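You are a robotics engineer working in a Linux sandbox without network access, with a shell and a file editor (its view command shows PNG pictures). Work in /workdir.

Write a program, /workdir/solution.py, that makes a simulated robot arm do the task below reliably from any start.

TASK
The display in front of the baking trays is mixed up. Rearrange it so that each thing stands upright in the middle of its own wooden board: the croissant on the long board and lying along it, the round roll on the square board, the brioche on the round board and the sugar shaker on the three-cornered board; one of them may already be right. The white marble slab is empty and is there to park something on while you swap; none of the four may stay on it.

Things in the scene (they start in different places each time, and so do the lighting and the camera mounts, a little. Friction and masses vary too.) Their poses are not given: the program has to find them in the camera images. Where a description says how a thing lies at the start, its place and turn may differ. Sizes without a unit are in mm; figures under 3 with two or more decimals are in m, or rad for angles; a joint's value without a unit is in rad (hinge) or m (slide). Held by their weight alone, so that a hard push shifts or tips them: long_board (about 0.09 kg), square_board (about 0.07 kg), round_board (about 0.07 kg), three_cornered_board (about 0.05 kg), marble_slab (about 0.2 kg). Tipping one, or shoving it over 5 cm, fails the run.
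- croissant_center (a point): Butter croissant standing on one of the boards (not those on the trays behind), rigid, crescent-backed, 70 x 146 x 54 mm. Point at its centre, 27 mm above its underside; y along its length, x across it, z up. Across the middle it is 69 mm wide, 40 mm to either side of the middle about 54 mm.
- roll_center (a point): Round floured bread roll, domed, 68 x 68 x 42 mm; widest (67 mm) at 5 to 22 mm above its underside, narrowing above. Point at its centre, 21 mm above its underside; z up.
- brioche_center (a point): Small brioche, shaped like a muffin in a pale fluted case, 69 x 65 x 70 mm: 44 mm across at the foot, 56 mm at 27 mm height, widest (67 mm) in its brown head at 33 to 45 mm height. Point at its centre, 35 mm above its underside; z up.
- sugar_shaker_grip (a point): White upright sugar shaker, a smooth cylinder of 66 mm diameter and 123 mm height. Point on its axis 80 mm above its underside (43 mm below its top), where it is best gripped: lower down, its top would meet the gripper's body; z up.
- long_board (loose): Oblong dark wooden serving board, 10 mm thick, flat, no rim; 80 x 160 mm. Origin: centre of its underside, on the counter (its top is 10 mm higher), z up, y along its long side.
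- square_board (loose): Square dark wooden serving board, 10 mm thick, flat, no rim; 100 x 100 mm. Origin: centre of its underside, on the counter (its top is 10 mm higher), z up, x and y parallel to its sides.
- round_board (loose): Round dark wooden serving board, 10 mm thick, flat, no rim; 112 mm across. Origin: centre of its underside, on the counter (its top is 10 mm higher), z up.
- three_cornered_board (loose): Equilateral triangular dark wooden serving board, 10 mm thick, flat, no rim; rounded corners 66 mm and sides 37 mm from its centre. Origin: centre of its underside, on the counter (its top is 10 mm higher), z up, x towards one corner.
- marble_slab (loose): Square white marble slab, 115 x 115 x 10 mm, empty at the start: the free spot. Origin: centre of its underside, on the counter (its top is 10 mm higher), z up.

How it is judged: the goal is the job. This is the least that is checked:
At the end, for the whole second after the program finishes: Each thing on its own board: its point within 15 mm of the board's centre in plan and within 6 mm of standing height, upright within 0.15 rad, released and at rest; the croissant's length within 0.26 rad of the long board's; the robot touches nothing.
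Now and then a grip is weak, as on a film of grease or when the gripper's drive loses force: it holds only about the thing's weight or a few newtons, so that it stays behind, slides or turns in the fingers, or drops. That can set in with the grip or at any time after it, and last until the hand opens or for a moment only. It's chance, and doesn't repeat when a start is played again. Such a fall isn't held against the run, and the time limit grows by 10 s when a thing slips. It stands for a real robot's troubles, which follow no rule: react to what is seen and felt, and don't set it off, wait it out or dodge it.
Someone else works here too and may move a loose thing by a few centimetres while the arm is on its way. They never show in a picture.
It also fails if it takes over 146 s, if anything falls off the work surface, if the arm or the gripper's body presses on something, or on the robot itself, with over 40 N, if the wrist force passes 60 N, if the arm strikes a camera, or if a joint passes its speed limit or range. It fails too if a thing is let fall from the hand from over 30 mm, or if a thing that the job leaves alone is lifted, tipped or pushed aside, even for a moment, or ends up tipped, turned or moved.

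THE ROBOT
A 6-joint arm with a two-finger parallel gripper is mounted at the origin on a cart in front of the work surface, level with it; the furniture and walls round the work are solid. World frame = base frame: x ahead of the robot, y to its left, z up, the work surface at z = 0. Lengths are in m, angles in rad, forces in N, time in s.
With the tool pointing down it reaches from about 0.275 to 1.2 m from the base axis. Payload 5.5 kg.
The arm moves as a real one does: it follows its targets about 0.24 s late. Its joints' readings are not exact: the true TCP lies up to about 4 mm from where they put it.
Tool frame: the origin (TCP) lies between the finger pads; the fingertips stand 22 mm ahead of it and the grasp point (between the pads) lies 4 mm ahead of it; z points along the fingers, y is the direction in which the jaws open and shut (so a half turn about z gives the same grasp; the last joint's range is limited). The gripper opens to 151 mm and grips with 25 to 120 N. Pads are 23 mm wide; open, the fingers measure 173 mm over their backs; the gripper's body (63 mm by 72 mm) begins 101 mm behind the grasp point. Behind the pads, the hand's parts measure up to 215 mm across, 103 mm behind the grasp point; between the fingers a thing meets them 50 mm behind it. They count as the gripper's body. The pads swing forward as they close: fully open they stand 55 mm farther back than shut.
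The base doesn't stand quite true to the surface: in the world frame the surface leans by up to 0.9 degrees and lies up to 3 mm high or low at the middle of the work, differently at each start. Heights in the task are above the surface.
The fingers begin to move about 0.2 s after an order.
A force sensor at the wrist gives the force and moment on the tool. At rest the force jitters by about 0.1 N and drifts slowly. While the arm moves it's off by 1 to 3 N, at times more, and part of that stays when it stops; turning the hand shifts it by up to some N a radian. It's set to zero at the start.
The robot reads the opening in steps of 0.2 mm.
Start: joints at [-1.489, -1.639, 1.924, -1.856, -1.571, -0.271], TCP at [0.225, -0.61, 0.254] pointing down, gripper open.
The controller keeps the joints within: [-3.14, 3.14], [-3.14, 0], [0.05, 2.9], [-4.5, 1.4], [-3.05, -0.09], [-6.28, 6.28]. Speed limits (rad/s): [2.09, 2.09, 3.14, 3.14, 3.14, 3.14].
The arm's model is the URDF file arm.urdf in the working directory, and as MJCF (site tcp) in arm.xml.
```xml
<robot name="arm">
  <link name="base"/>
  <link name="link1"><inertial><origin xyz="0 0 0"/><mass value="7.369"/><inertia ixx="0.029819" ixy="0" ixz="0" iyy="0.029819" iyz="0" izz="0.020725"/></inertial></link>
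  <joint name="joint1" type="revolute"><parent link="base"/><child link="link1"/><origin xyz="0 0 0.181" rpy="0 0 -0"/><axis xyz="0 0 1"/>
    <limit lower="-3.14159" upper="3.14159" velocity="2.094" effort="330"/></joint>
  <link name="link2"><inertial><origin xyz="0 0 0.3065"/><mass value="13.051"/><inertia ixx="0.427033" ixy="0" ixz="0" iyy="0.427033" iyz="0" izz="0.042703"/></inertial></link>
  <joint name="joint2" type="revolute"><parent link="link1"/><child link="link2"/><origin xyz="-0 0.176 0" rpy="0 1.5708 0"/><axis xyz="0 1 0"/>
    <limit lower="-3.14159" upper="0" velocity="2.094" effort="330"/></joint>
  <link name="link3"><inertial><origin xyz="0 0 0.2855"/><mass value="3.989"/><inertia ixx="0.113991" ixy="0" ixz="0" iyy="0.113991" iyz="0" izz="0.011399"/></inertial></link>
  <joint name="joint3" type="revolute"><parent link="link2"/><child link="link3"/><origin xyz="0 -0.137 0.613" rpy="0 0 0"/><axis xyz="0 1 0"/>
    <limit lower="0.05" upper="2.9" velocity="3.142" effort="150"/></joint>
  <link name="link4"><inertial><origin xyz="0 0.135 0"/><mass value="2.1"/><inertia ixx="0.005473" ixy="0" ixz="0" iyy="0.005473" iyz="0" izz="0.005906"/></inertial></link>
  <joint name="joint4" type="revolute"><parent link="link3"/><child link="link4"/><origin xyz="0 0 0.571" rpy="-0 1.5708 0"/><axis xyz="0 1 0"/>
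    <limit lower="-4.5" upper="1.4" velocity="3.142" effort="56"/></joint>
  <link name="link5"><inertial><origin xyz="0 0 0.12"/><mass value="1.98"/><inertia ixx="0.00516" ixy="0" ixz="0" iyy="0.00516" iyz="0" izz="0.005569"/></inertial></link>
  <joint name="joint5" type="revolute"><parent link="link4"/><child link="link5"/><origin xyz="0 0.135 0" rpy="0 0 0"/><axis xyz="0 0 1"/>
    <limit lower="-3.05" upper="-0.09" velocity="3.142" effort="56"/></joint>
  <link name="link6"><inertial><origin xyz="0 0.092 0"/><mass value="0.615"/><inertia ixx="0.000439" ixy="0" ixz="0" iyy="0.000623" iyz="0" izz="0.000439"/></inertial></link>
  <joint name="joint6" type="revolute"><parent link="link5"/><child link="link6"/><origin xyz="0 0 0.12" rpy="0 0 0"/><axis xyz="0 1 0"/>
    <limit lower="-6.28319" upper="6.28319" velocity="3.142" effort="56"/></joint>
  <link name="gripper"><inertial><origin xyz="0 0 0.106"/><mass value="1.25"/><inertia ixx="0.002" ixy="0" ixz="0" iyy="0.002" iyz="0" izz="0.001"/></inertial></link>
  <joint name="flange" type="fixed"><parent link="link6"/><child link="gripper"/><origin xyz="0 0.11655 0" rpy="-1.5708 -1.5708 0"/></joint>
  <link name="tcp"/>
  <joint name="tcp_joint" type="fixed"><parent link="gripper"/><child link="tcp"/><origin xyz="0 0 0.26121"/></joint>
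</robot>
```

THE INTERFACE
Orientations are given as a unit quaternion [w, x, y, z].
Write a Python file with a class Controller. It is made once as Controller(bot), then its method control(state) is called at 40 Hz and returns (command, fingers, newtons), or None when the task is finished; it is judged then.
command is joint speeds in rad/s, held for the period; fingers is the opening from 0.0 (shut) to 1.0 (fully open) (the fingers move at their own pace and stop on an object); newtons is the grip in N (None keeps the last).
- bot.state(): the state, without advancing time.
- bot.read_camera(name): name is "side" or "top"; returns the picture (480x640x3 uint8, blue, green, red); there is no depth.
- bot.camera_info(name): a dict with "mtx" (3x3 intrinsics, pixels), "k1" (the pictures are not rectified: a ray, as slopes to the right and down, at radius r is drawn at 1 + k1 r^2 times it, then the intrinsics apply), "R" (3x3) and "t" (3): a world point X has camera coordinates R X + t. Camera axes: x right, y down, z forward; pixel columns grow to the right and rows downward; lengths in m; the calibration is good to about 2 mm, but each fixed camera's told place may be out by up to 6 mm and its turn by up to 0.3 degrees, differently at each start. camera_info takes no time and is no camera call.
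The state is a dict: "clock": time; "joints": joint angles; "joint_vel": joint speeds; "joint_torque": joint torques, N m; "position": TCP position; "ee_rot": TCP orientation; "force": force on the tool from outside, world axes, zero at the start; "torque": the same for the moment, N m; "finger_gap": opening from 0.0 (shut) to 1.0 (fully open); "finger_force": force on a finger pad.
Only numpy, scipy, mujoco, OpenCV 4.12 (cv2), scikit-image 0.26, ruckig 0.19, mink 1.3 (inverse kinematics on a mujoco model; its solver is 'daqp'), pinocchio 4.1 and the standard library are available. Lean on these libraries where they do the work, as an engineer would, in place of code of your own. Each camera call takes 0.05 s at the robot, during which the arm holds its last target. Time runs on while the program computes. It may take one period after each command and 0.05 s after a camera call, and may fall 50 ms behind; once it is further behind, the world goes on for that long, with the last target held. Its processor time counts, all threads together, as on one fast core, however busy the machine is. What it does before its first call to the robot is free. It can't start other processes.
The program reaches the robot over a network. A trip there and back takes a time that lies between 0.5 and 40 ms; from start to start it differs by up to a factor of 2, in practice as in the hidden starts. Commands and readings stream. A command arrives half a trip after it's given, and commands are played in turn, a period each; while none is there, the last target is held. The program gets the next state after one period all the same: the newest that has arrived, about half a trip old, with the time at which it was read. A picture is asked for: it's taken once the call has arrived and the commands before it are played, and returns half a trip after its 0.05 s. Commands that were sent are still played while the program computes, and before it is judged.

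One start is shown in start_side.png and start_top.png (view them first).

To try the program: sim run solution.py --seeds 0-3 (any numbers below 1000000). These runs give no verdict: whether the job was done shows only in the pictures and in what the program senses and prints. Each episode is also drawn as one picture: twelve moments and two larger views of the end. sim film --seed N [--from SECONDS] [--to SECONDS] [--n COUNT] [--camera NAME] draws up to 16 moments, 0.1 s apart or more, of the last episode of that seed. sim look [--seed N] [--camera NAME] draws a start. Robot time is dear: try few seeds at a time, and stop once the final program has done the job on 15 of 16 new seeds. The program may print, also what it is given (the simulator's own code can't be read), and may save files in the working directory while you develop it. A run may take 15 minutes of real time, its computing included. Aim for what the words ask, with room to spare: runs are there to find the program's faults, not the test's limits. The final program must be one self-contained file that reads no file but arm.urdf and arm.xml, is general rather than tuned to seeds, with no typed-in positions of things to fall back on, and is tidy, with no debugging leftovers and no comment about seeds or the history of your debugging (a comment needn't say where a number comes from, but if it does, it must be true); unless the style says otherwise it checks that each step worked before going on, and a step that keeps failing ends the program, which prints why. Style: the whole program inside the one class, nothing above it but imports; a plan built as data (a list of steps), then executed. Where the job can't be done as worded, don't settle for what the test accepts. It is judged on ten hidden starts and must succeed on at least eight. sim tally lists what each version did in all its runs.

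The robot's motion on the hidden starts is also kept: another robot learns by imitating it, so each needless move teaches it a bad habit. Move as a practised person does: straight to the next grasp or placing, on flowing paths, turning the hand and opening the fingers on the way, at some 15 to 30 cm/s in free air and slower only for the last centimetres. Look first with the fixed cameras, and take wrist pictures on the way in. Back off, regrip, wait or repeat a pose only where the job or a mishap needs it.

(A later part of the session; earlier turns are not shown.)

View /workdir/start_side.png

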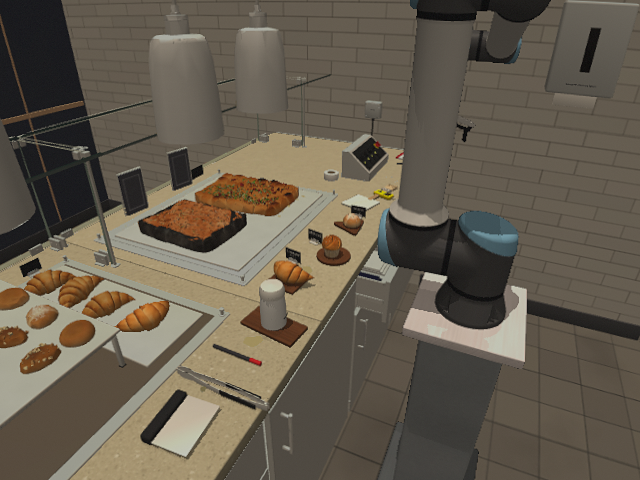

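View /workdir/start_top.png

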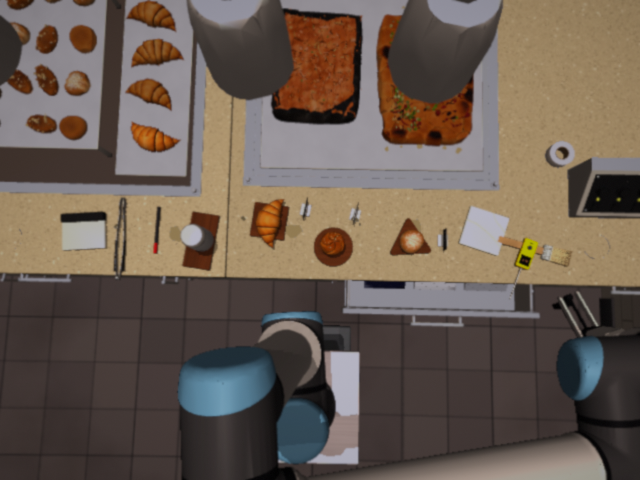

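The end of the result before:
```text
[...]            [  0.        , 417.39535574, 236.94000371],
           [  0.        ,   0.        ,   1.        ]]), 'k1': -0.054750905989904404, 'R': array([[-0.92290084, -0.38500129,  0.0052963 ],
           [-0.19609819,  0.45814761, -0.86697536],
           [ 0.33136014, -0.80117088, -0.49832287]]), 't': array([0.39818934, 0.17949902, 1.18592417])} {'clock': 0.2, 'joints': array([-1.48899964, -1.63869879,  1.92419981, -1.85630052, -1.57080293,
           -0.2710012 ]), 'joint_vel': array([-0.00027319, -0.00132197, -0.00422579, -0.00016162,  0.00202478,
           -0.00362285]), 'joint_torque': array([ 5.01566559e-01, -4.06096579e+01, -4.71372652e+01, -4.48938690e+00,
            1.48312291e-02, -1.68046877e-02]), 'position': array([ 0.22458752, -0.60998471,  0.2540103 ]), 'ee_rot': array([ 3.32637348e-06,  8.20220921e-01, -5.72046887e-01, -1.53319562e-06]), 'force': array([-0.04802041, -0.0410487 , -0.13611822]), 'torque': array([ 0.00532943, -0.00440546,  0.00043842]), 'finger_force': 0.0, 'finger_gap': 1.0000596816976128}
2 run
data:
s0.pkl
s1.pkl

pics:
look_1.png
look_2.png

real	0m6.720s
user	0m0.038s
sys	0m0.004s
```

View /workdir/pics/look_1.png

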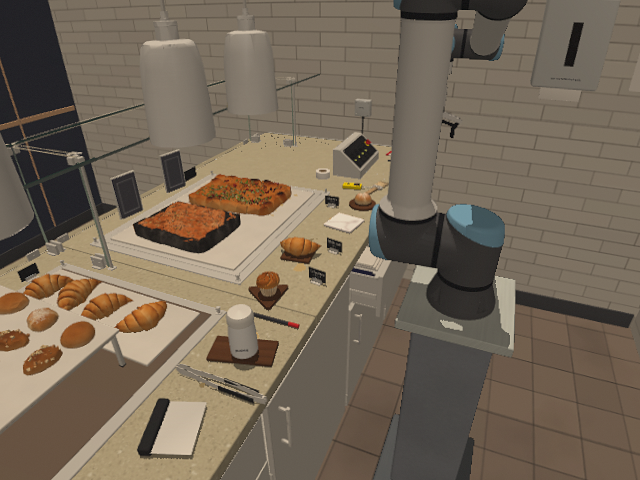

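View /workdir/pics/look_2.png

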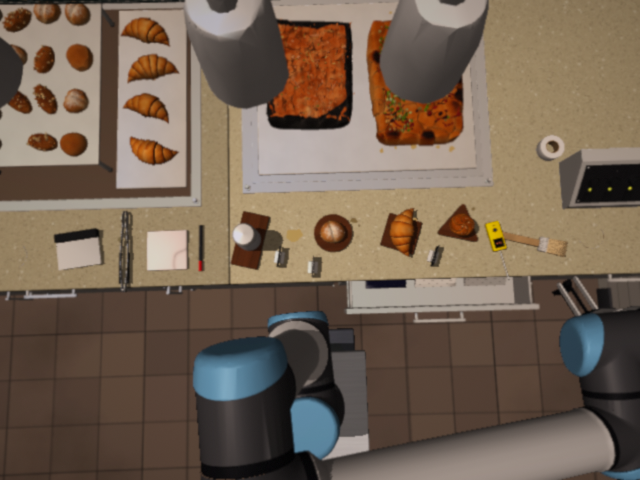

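```bash
cd /workdir; rm data/*; cat > cap.py <<'E'
import numpy as np, pickle, os, time
class Controller:
    def __init__(s,bot):
        d={}
        for c in ('top','side'):
            d[c]=[bot.read_camera(c) for _ in range(2)]; d[c+'_i']=bot.camera_info(c)
        d['st']=bot.state()
        n='%d'%abs(d['top_i']['t'][0]*1e9)
        pickle.dump(d,open('/workdir/data/t%s.pkl'%n,'wb'))
        print('ID',n)
    def control(s,st): return None
E
cat > ren.py <<'E'
import sys,re,os
for l in sys.stdin:
    m=re.match(r'seed (\d+)',l)
    if m: s=m.group(1)
    m=re.search(r'ID (\d+)',l)
    if m: os.rename('data/t%s.pkl'%m.group(1),'data/s%s.pkl'%s)
E
sim run cap.py --seeds 0-23 | python3 ren.py; ls data
cat > mont.py <<'E'
import pickle,cv2,numpy as np,sys
def rect(d,c,z,x0=.25,x1=.62,y0=-.8,y1=.8,s=.001):
    i=d[c+'_i']; X,Y=np.meshgrid(np.arange(x1,x0,-s),np.arange(y1,y0,-s),indexing='ij')
    P=np.stack([X,Y,X*0+z],-1)@i['R'].T+i['t']; u=P[...,:2]/P[...,2:]; u=u*(1+i['k1']*(u**2).sum(-1,keepdims=True))
    u=(u*i['mtx'][0,0]+i['mtx'][:2,2]).astype('f4')
    return cv2.remap(d[c][0],u[...,0],u[...,1],cv2.INTER_CUBIC)
if __name__=='__main__':
  for k in range(4):
    cv2.imwrite('pics/m%d.png'%k,np.vstack([rect(pickle.load(open('data/s%d.pkl'%s,'rb')),'top',.01,.3,.56,-.75,.75) for s in range(6*k,6*k+6)]))
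E
python3 mont.py
```

View /workdir/pics/m0.png

```text
s0.pkl
s1.pkl
s10.pkl
s11.pkl
s12.pkl
s13.pkl
s14.pkl
s15.pkl
s16.pkl
s17.pkl
s18.pkl
s19.pkl
s2.pkl
s20.pkl
s21.pkl
s22.pkl
s23.pkl
s3.pkl
s4.pkl
s5.pkl
s6.pkl
s7.pkl
s8.pkl
s9.pkl
```

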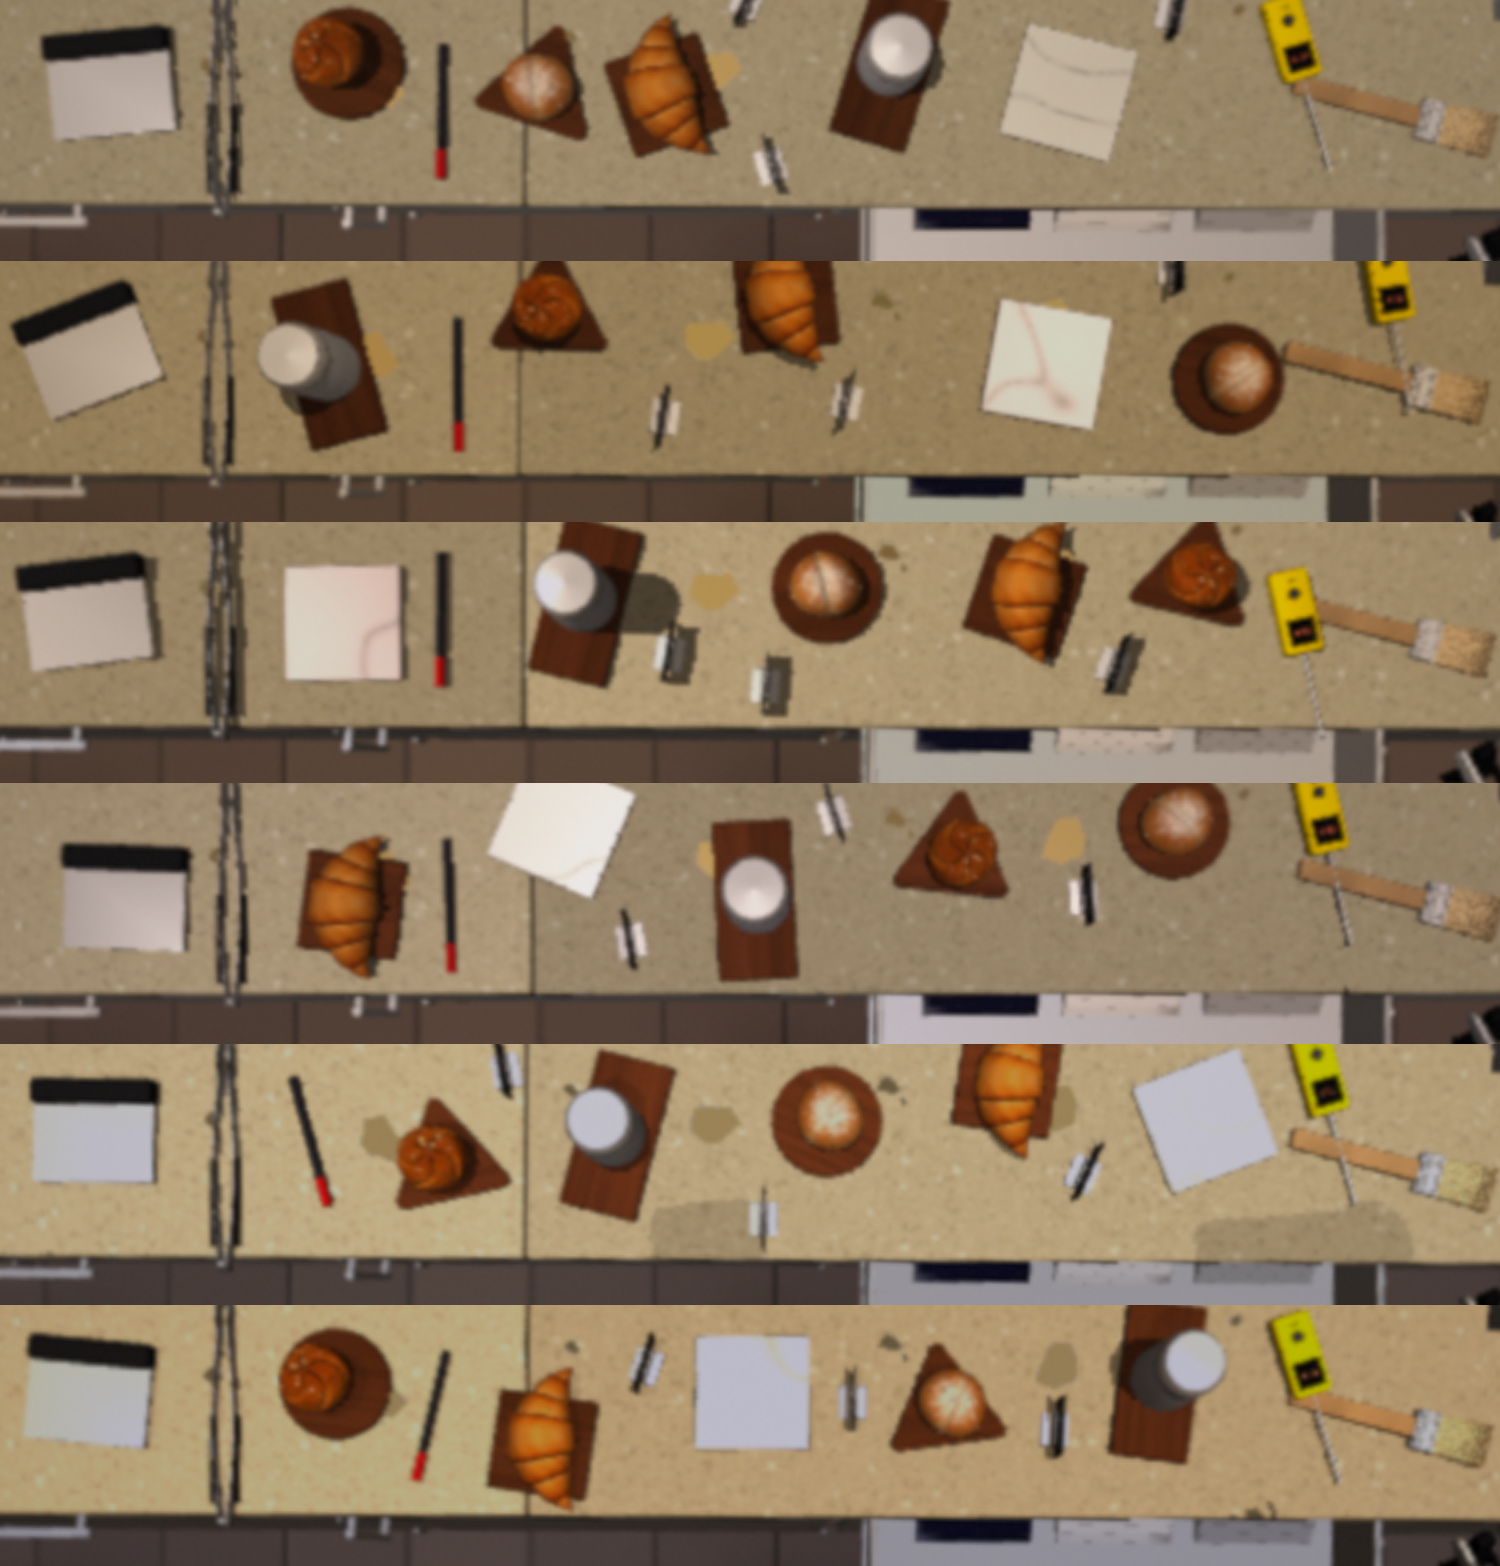

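```bash
cd /workdir; sed -i 's/.3,.56,-.75,.75/.34,.64,-.7,.7/' mont.py; python3 mont.py
```

View /workdir/pics/m1.png

View /workdir/pics/m2.png

View /workdir/pics/m3.png

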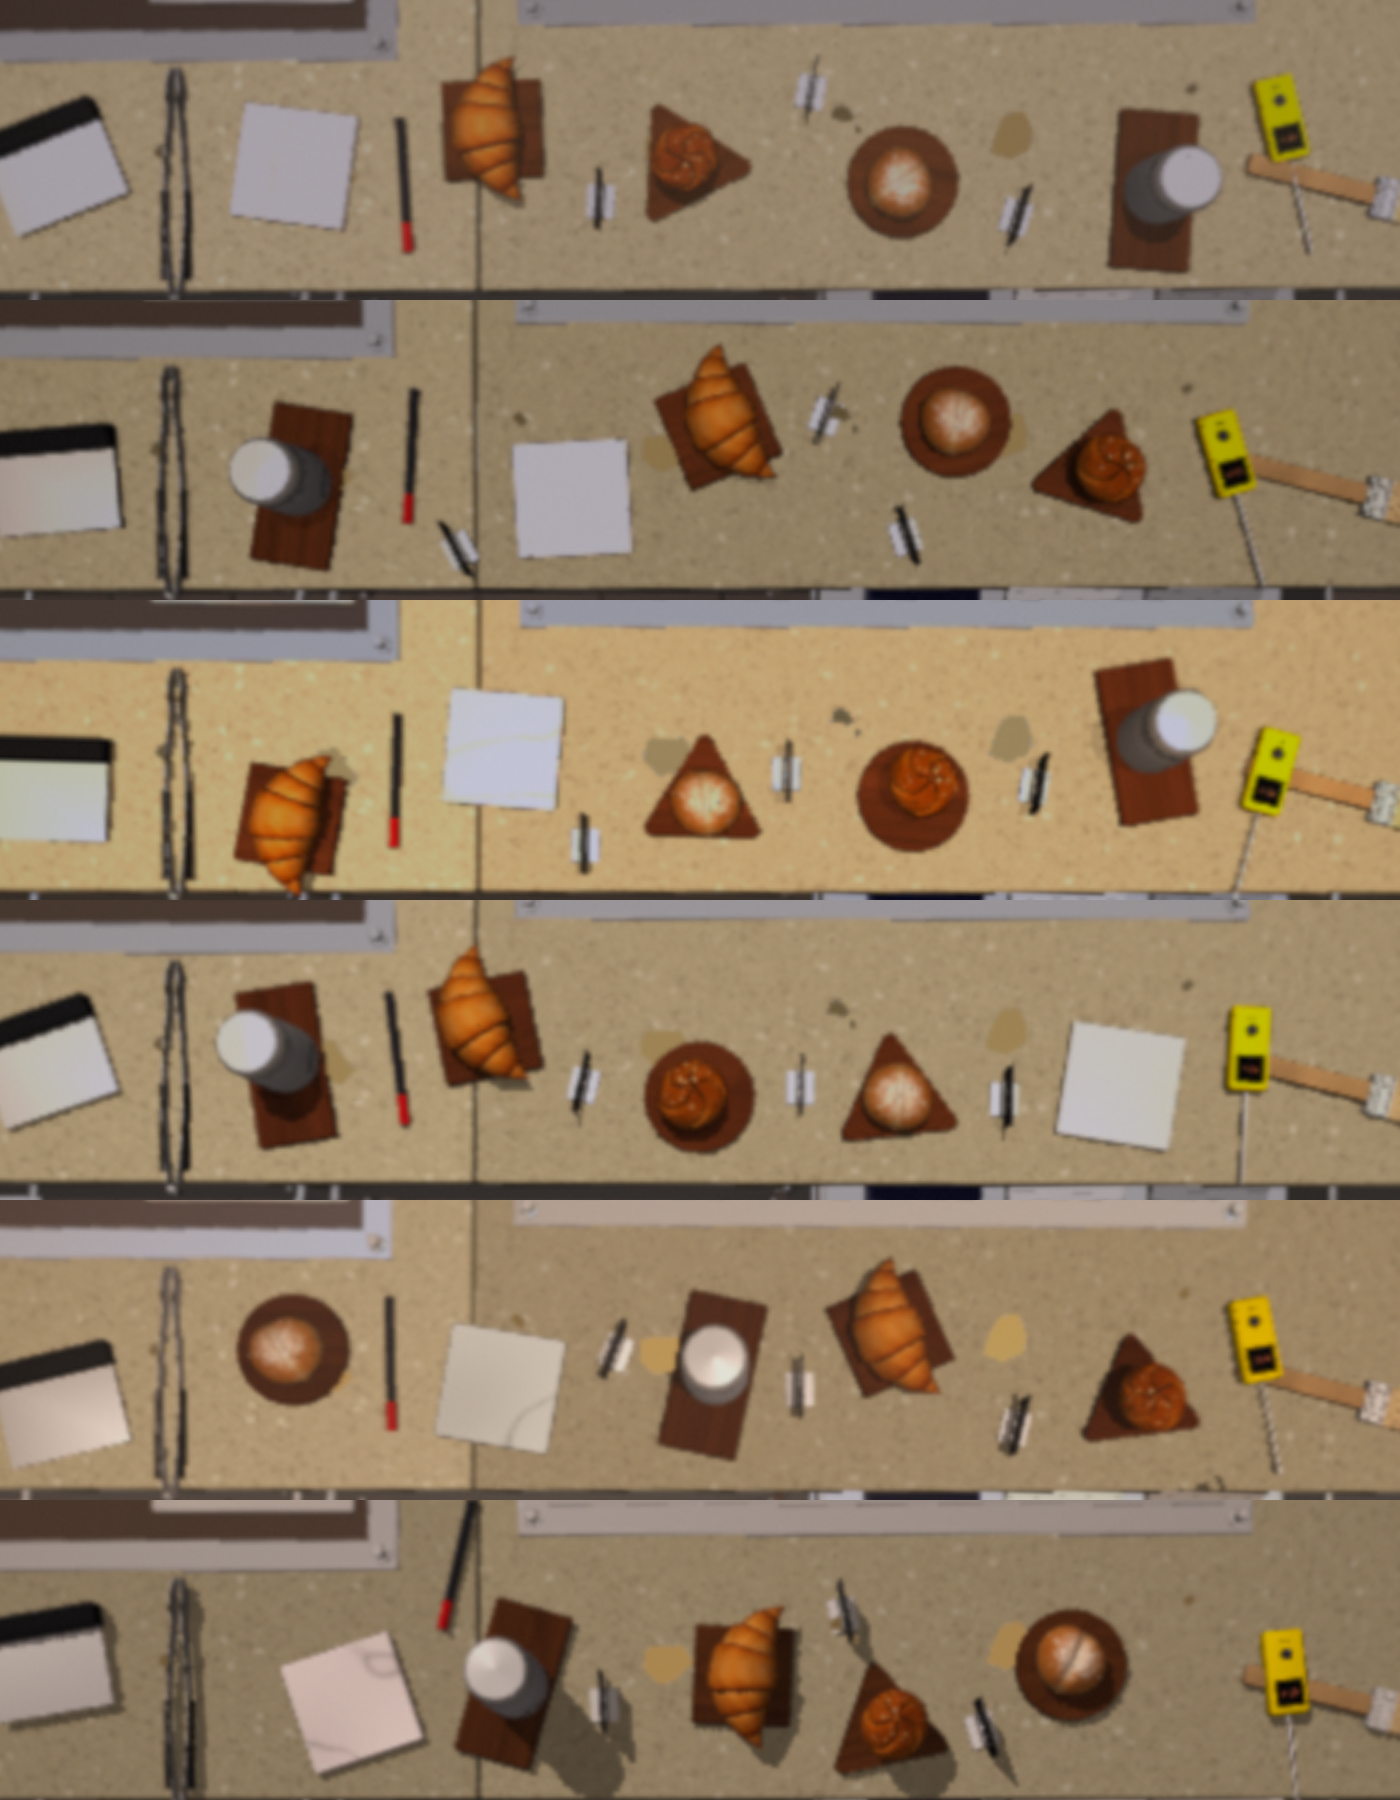

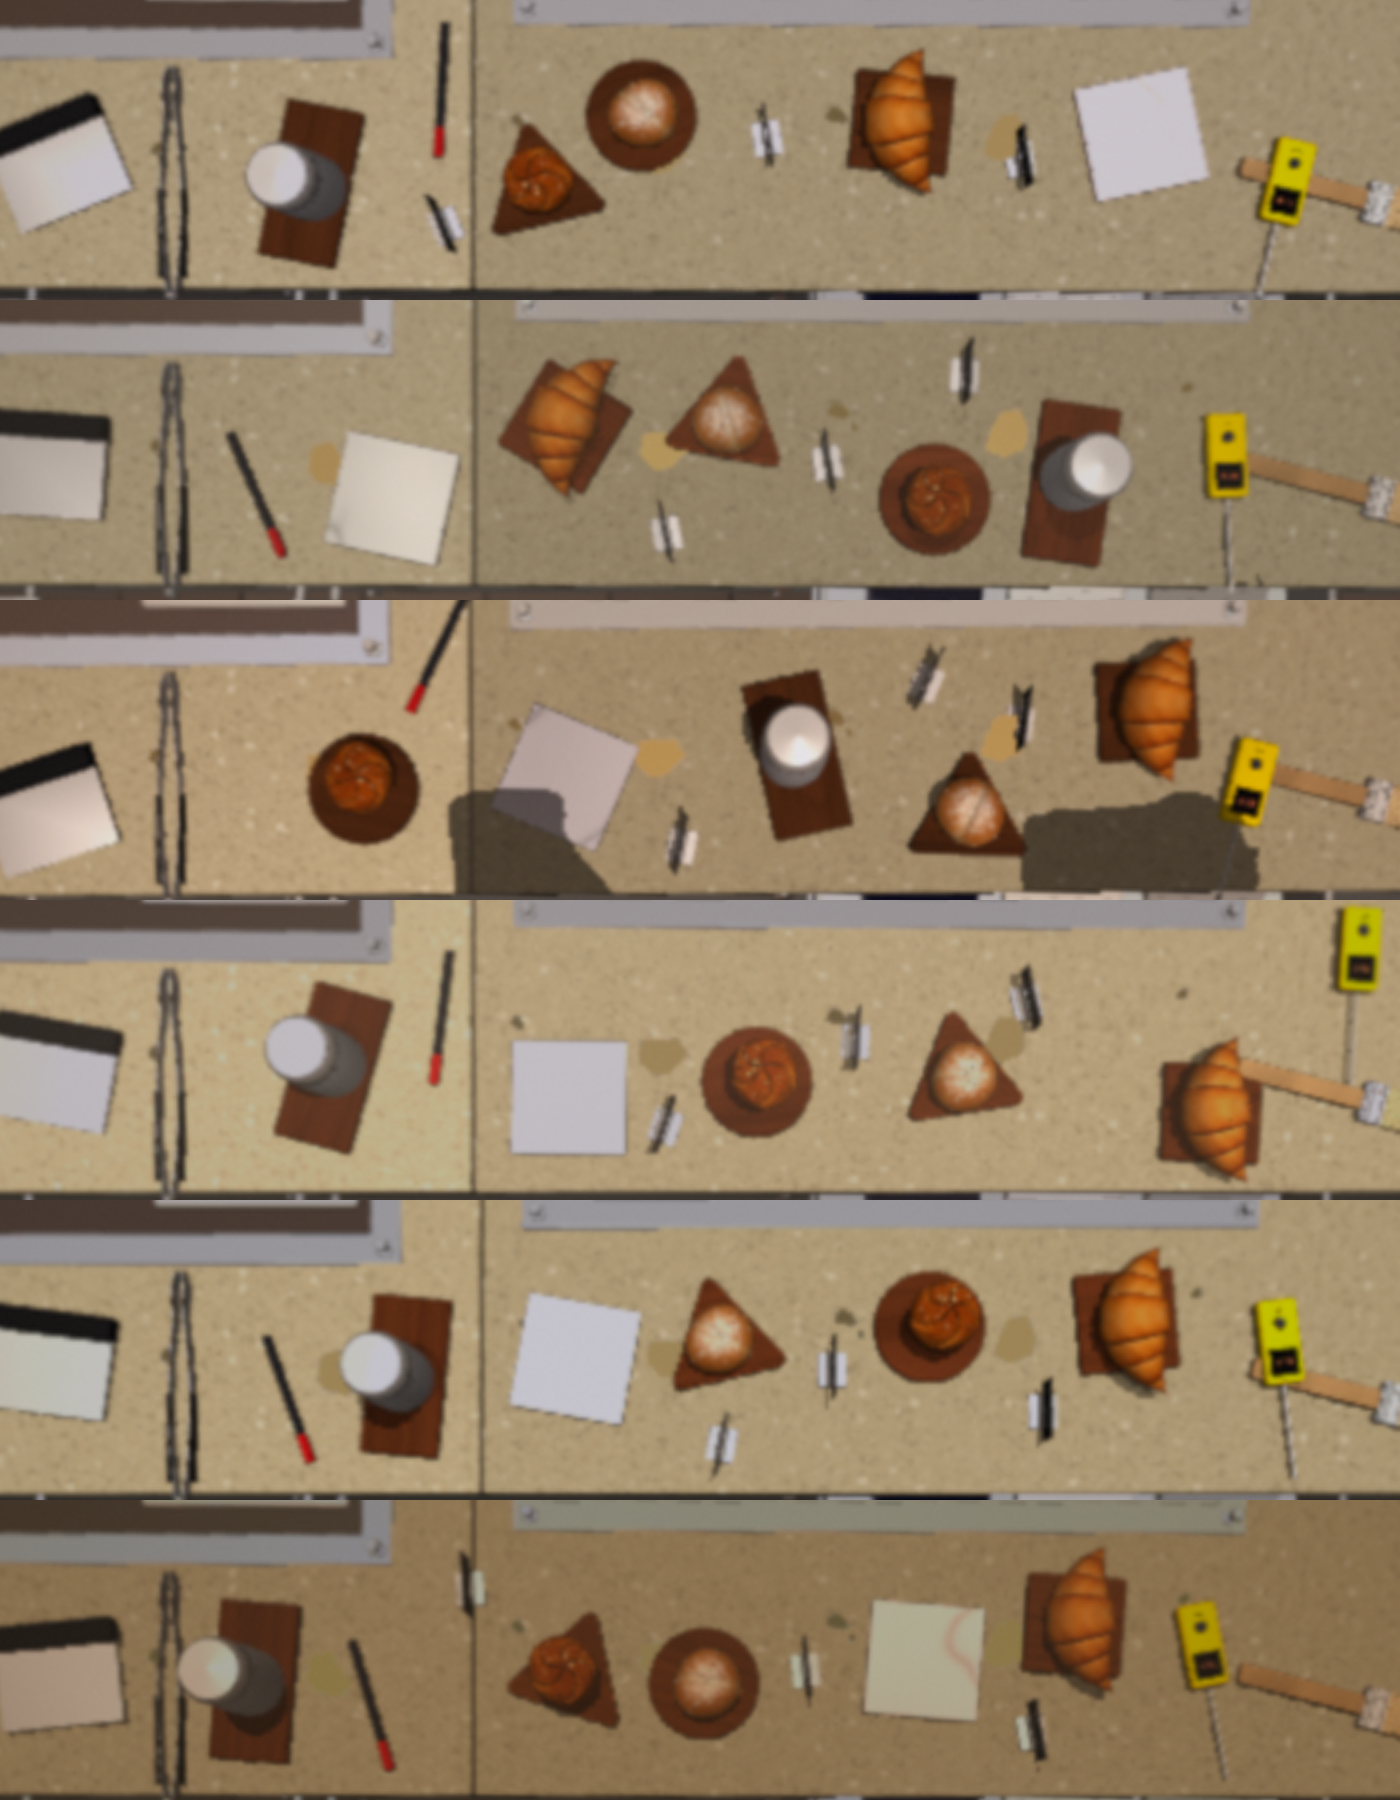

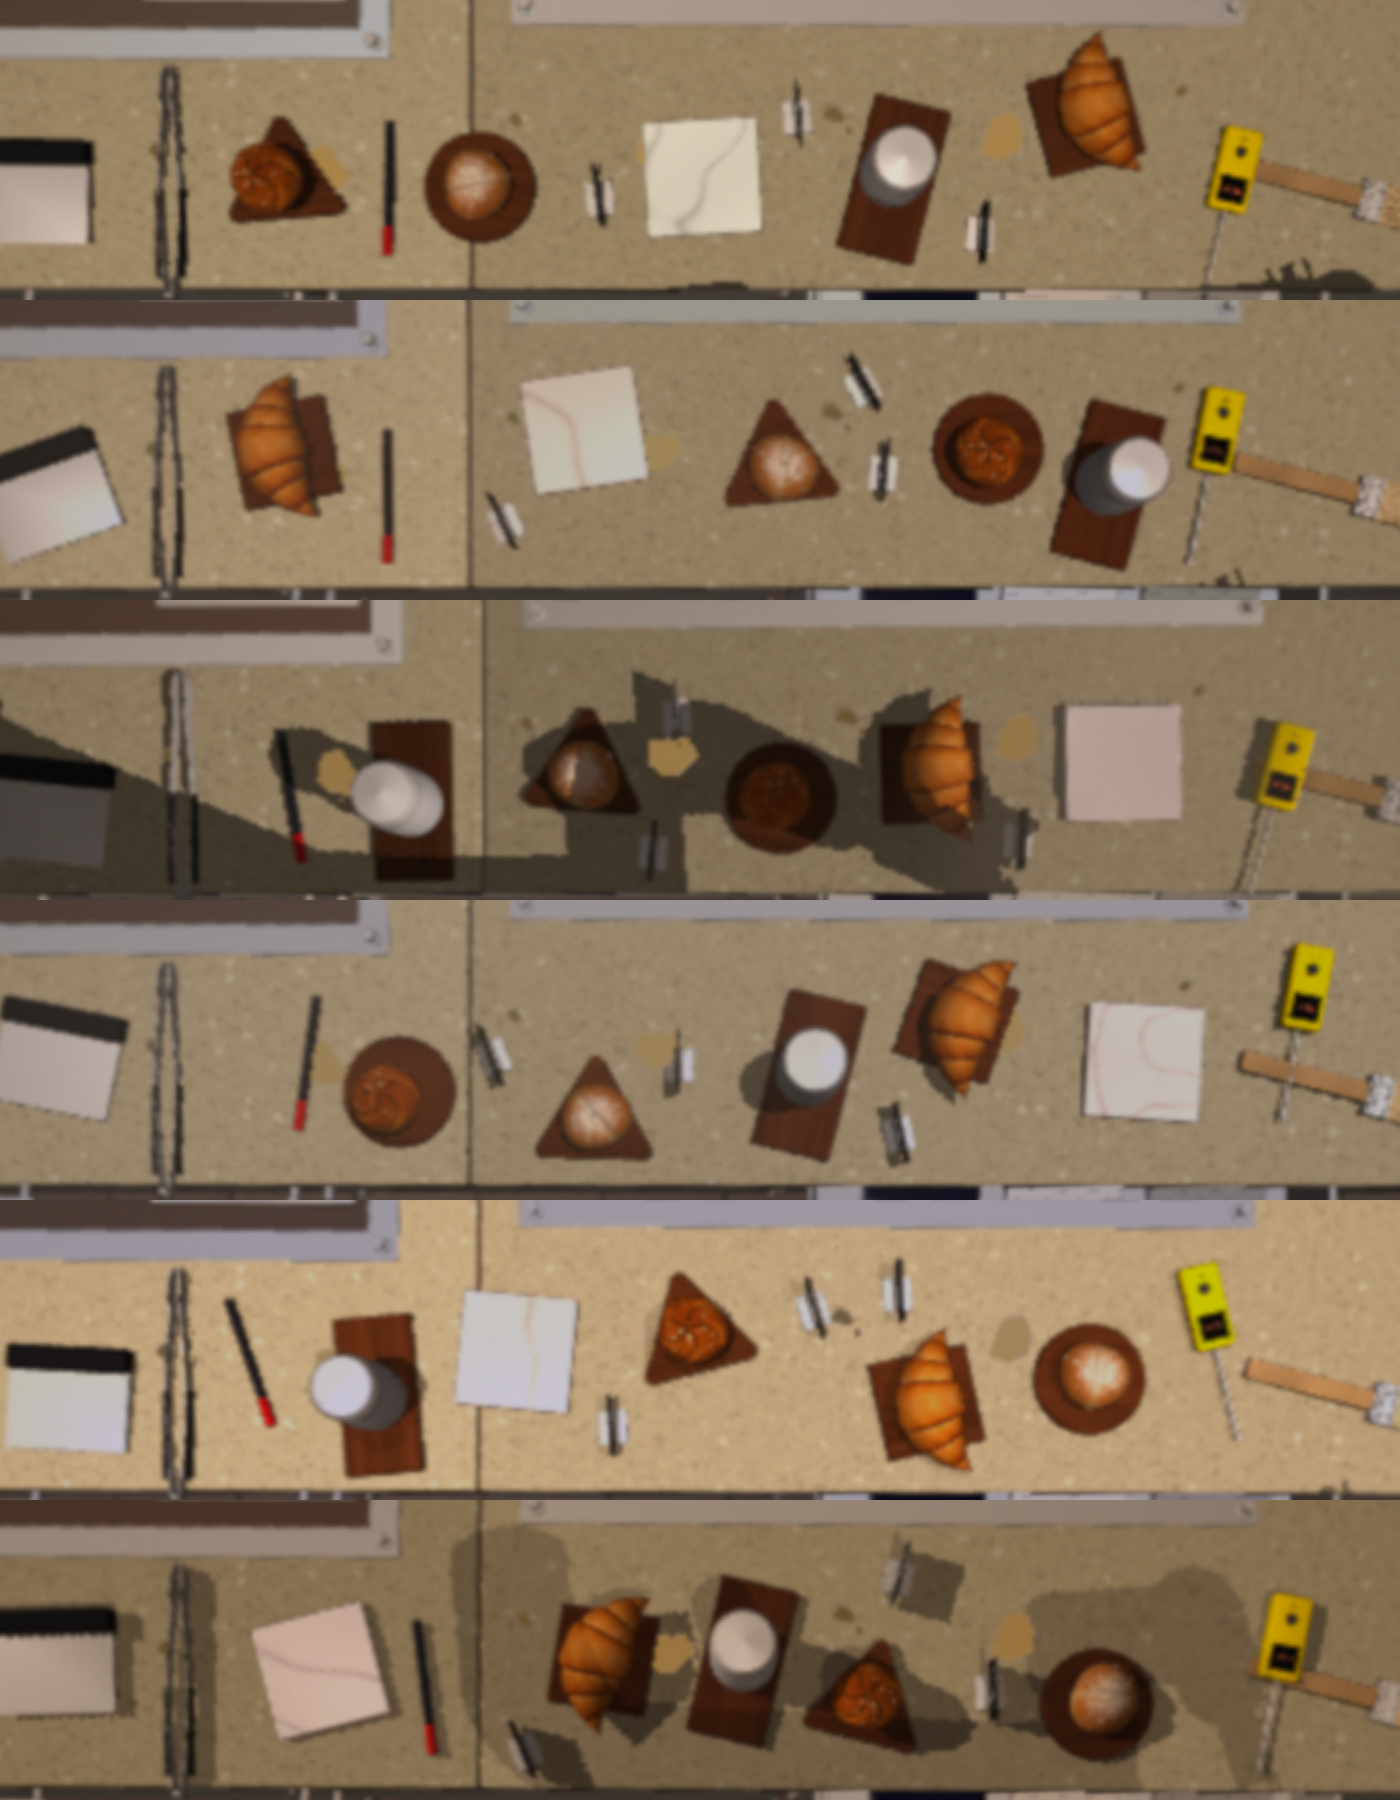

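```bash
cd /workdir; cat > v1.py <<'E'
import pickle,cv2,numpy as np
from mont import rect
L=lambda s:pickle.load(open('data/s%d.pkl'%s,'rb'))
ims=[cv2.resize(L(s)['side'][0][170:400,180:420],None,fx=3,fy=3,interpolation=cv2.INTER_CUBIC) for s in (2,4,20,23)]
cv2.imwrite('pics/a.png',np.vstack([np.hstack(ims[:2]),np.hstack(ims[2:])]))
rows=[]
for s in (8,17,20):
    im=rect(L(s),'top',.01,.36,.58,-.55,.55).astype('f4')
    l=np.log(im+4); l-=np.median(l.reshape(-1,3),0)
    f=lambda a:cv2.cvtColor(np.clip(a,0,255).astype('u1'),cv2.COLOR_GRAY2BGR)
    rows+= [f((l[...,2]-l[...,1])*200+80),f((l[...,1]-l[...,0])*150+100)]
cv2.imwrite('pics/b.png',np.vstack(rows))
for s in range(6):
    d=L(s)
    print([(-d[c]['R'].T@d[c]['t']).round(3) for c in('top_i','side_i')],[np.std(d[c][0].astype(float)-d[c][1])/1.41 for c in('top','side')])
E
python3 v1.py
```

View /workdir/pics/a.png

View /workdir/pics/b.png

```text
[array([ 0.309, -0.035,  1.429]), array([-0.017,  1.01 ,  0.728])] [np.float64(0.5012709400354827), np.float64(0.7430718459771971)]
[array([ 0.326, -0.033,  1.424]), array([0.01 , 1.021, 0.744])] [np.float64(0.5102430226079745), np.float64(0.7250919656303345)]
[array([ 0.291, -0.056,  1.45 ]), array([0.004, 1.008, 0.744])] [np.float64(0.5060478865426432), np.float64(0.7411696305725773)]
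[array([ 0.289, -0.048,  1.441]), array([-0.028,  1.01 ,  0.726])] [np.float64(0.5035554753338375), np.float64(0.7574593963224427)]
[array([ 0.324, -0.032,  1.423]), array([-0.004,  1.024,  0.745])] [np.float64(0.498805276405326), np.float64(0.7530403337484803)]
[array([ 0.286, -0.054,  1.448]), array([0.012, 1.001, 0.738])] [np.float64(0.5054702118259622), np.float64(0.7588922506155042)]
```

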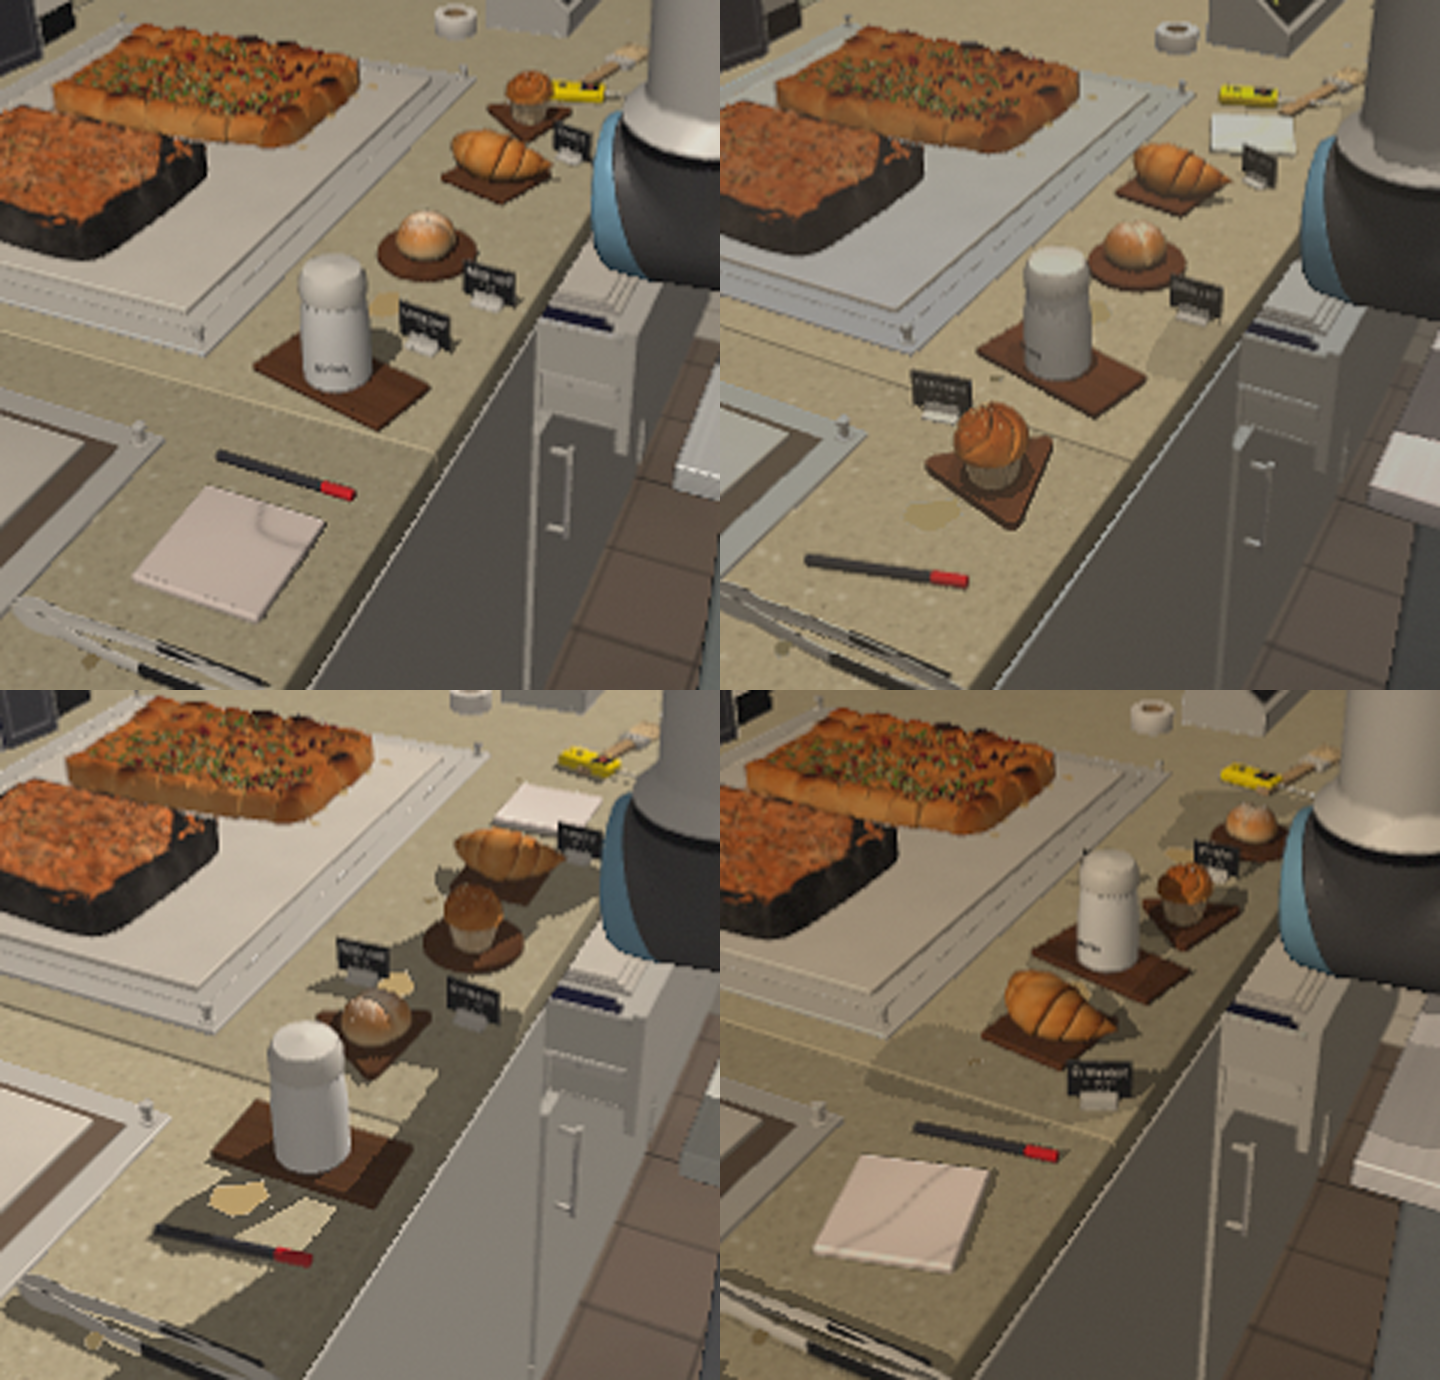

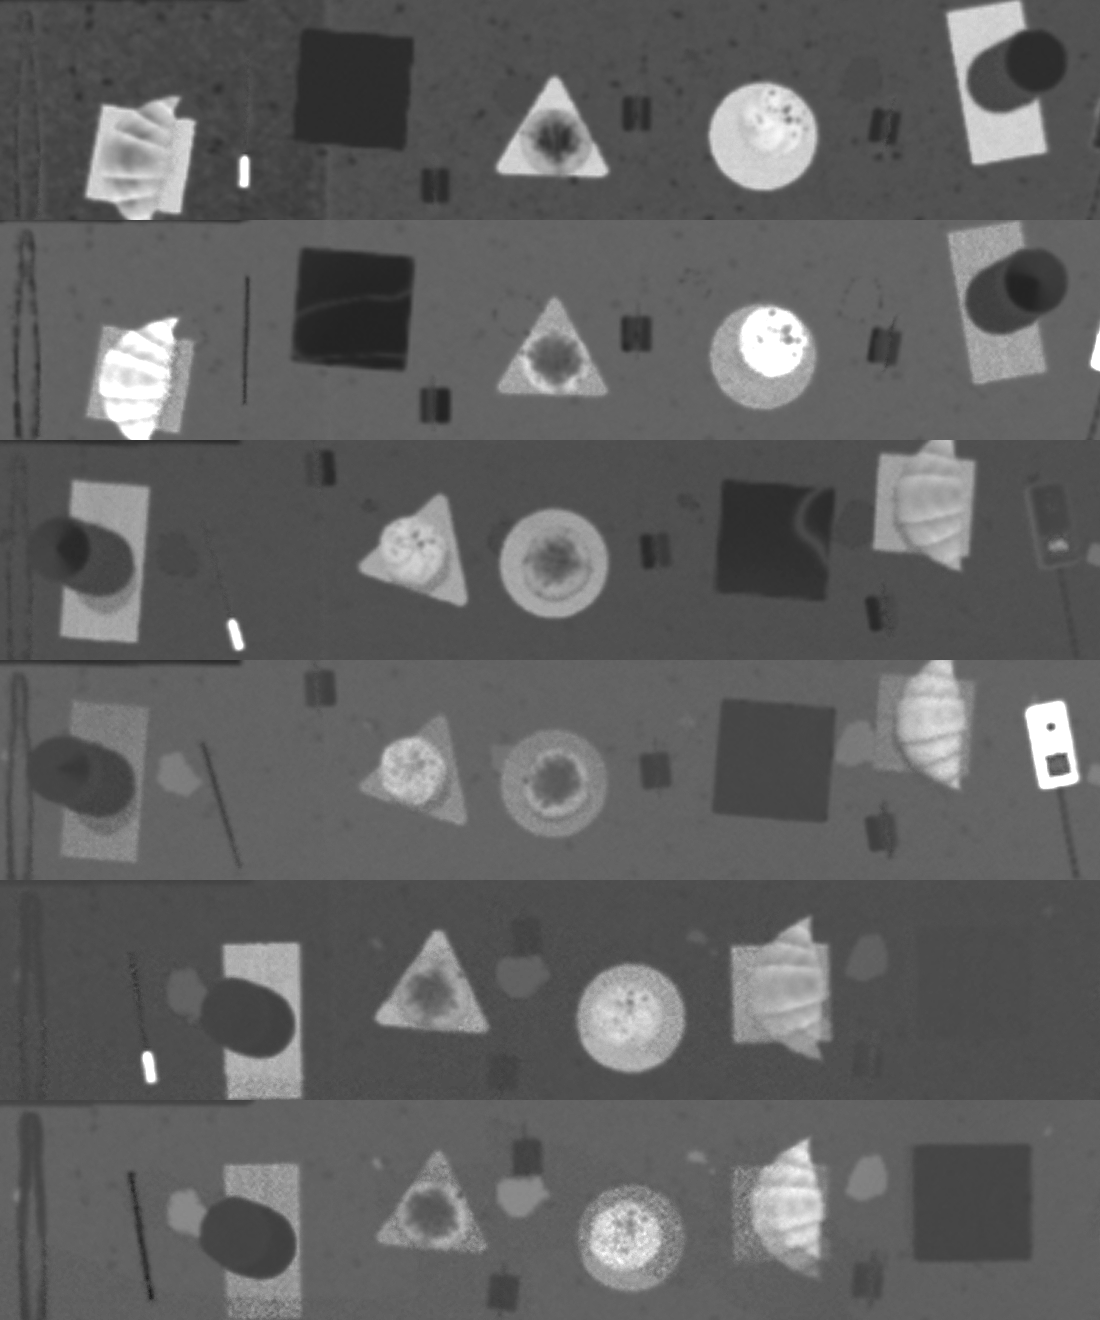

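```bash
cd /workdir; cat > exp1.py <<'E'
import numpy as np, pickle, mujoco
from scipy.spatial.transform import Rotation as Ro
class Controller:
    def __init__(s,bot):
        s.m=mujoco.MjModel.from_xml_path('arm.xml'); s.d=mujoco.MjData(s.m)
        s.bot=bot; s.st=bot.state(); s.q=s.st['joints'].copy(); s.log=[]; s.pics=[]; s.f=1.; s.tag=''
        R=Ro.from_quat(s.st['ee_rot'],scalar_first=True).as_matrix()
        s.p=np.r_[s.st['position'],np.arctan2(R[1,1],R[0,1])]; print(s.p)
        s.g=s.run()
    def ik(s,p):
        c,n=np.cos(p[3]),np.sin(p[3]); y=np.array([c,n,0]); z=np.array([0,0,-1.]); R=np.c_[np.cross(y,z),y,z]
        q=s.q.copy(); J=np.zeros((6,6))
        for _ in range(3):
            s.d.qpos[:]=q; mujoco.mj_kinematics(s.m,s.d); mujoco.mj_comPos(s.m,s.d); mujoco.mj_jacSite(s.m,s.d,J[:3],J[3:],0)
            q+=np.linalg.solve(J,np.r_[p[:3]-s.d.site_xpos[0],Ro.from_matrix(R@s.d.site_xmat[0].reshape(3,3).T).as_rotvec()])
        return q
    def go(s,p,T):
        a=s.p.copy(); n=int(T*40)
        for i in range(1,n+1):
            u=i/n; s.p=a+(np.array(p)-a)*u**3*(10-15*u+6*u*u); yield
    def wait(s,T):
        for _ in range(int(T*40)): yield
    def pic(s):
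        s.pics.append((s.st,s.bot.read_camera('top'),s.bot.read_camera('side')))
    def touch(s,v):
        f0=s.st['force'][2]
        while s.st['force'][2]-f0<4 and s.p[2]>-.02:
            s.p[2]-=v/40; yield
        print(s.tag,'touch',s.st['position'],s.p,s.st['finger_gap']*151)
        z=s.st['position'][2]; s.p[2]=max(s.p[2],min(z,s.p[2]+.006)); yield from s.wait(.6)
        print(s.st['position'],s.st['force'])
    def run(s):
        Y=-np.pi
        yield from s.go([.46,-.3,.2,Y],2); yield from s.wait(.5); s.pic()
        s.f=.6
        yield from s.go([.46,0,.2,Y],2); s.pic()
        yield from s.go([.459,.407,.2,Y],2); s.pic()
        for g in (0,67,110):
            s.tag='t%d'%g; s.f=g/151
            yield from s.go([.459,.407,.045,Y],1.2); yield from s.wait(.6)
            if g==110: s.tag='open'; break
            yield from s.touch(.02); s.pic()
        s.f=95/151; s.tag='t95'; yield from s.wait(.6); yield from s.touch(.02)
        yield from s.go([.459,.407,.19,Y],1.)
        yield from s.go([.477,.163,.19,Y],1.5); s.pic()
        yield from s.go([.477,.163,.089,Y],1.2); yield from s.wait(.3); s.pic()
        s.tag='close'; s.f=0; yield from s.wait(1.2); s.pic()
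        s.tag='lift';yield from s.go([.477,.163,.12,Y],.8); yield from s.wait(.5)
        yield from s.go([.459,.407,.12,Y],1.5); s.pic(); yield from s.go([.459,.407,.105,Y],.6)
        s.tag='place'; yield from s.touch(.025)
        s.f=.62; s.tag='rel'; yield from s.wait(.8)
        yield from s.go([.459,.407,.2,Y],1.); s.pic()
        yield from s.go([.459,.2,.2,Y],1.2);yield from s.wait(.3); s.pic()
    def control(s,st):
        s.st=st
        try: next(s.g)
        except StopIteration:
            pickle.dump((s.log,s.pics,{c:s.bot.camera_info(c) for c in('top','side')}),open('/workdir/exp1.pkl','wb')); return None
        q=s.ik(s.p); v=(q-s.q)*40; s.q=q
        s.log.append((st,s.p.copy(),q,s.f,s.tag))
        return v,s.f,40
E
sim run exp1.py --seeds 2
cat > v2.py <<'E'
import pickle,cv2,numpy as np
log,pics,ci=pickle.load(open('exp1.pkl','rb'))
print(len(pics))
cv2.imwrite('pics/a.png',np.vstack([np.hstack([p[1] for p in pics[i:i+3]]) for i in (0,3,6,9)]))
cv2.imwrite('pics/b.png',np.vstack([np.hstack([p[2] for p in pics[i:i+3]]) for i in (0,3,6,9)]))
E
python3 v2.py; python3 -c "import matplotlib"
```

```text
seed 2: ran (32.81 s)
  peaks (forces smoothed over 0.04 s; joint_speed as a share of its limit): {'wrist_N': 27.37, 'joint_speed': 0.37}
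  printed:
    [ 0.22458871 -0.60998331  0.25400957 -2.78879587]
    t0 touch [0.45910418 0.4070274  0.03812587] [ 0.459       0.407       0.0335     -3.14159265] 0.0
    [0.45937676 0.40717328 0.03838541] [ 0.65712471 -0.07416052  2.83084592]
    t67 touch [0.45912566 0.40703287 0.03069943] [ 0.459       0.407       0.026      -3.14159265] 67.00875331564988
    [0.45940687 0.40716808 0.03096611] [ 0.68276337 -0.09478259  2.65902919]
    t95 touch [0.45901512 0.4070064  0.02260898] [ 0.459       0.407       0.018      -3.14159265] 95.00883952254644
    [0.4592232  0.40708662 0.02272056] [ 0.44911004 -0.11572713  0.72094791]
    place touch [0.45882873 0.40691998 0.09242077] [ 0.459       0.407       0.086875   -3.14159265] 60.5471949602122
    [0.45881805 0.4069168  0.0921504 ] [ 0.08663332 -0.20625867 -2.0764672 ]
seed 2 drawn, picture: /workdir/pics/film_27_2.png
1 run
11
Traceback (most recent call last):
  File "/workdir/v2.py", line 4, in <module>
    cv2.imwrite('pics/a.png',np.vstack([np.hstack([p[1] for p in pics[i:i+3]]) for i in (0,3,6,9)]))
                             ~~~~~~~~~^^^^^^^^^^^^^^^^^^^^^^^^^^^^^^^^^^^^^^^^^^^^^^^^^^^^^^^^^^^^^
ValueError: all the input array dimensions except for the concatenation axis must match exactly, but along dimension 1, the array at index 0 has size 1920 and the array at index 3 has size 1280
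Traceback (most recent call last):
  File "<string>", line 1, in <module>
    import matplotlib
ModuleNotFoundError: No module named 'matplotlib'
```

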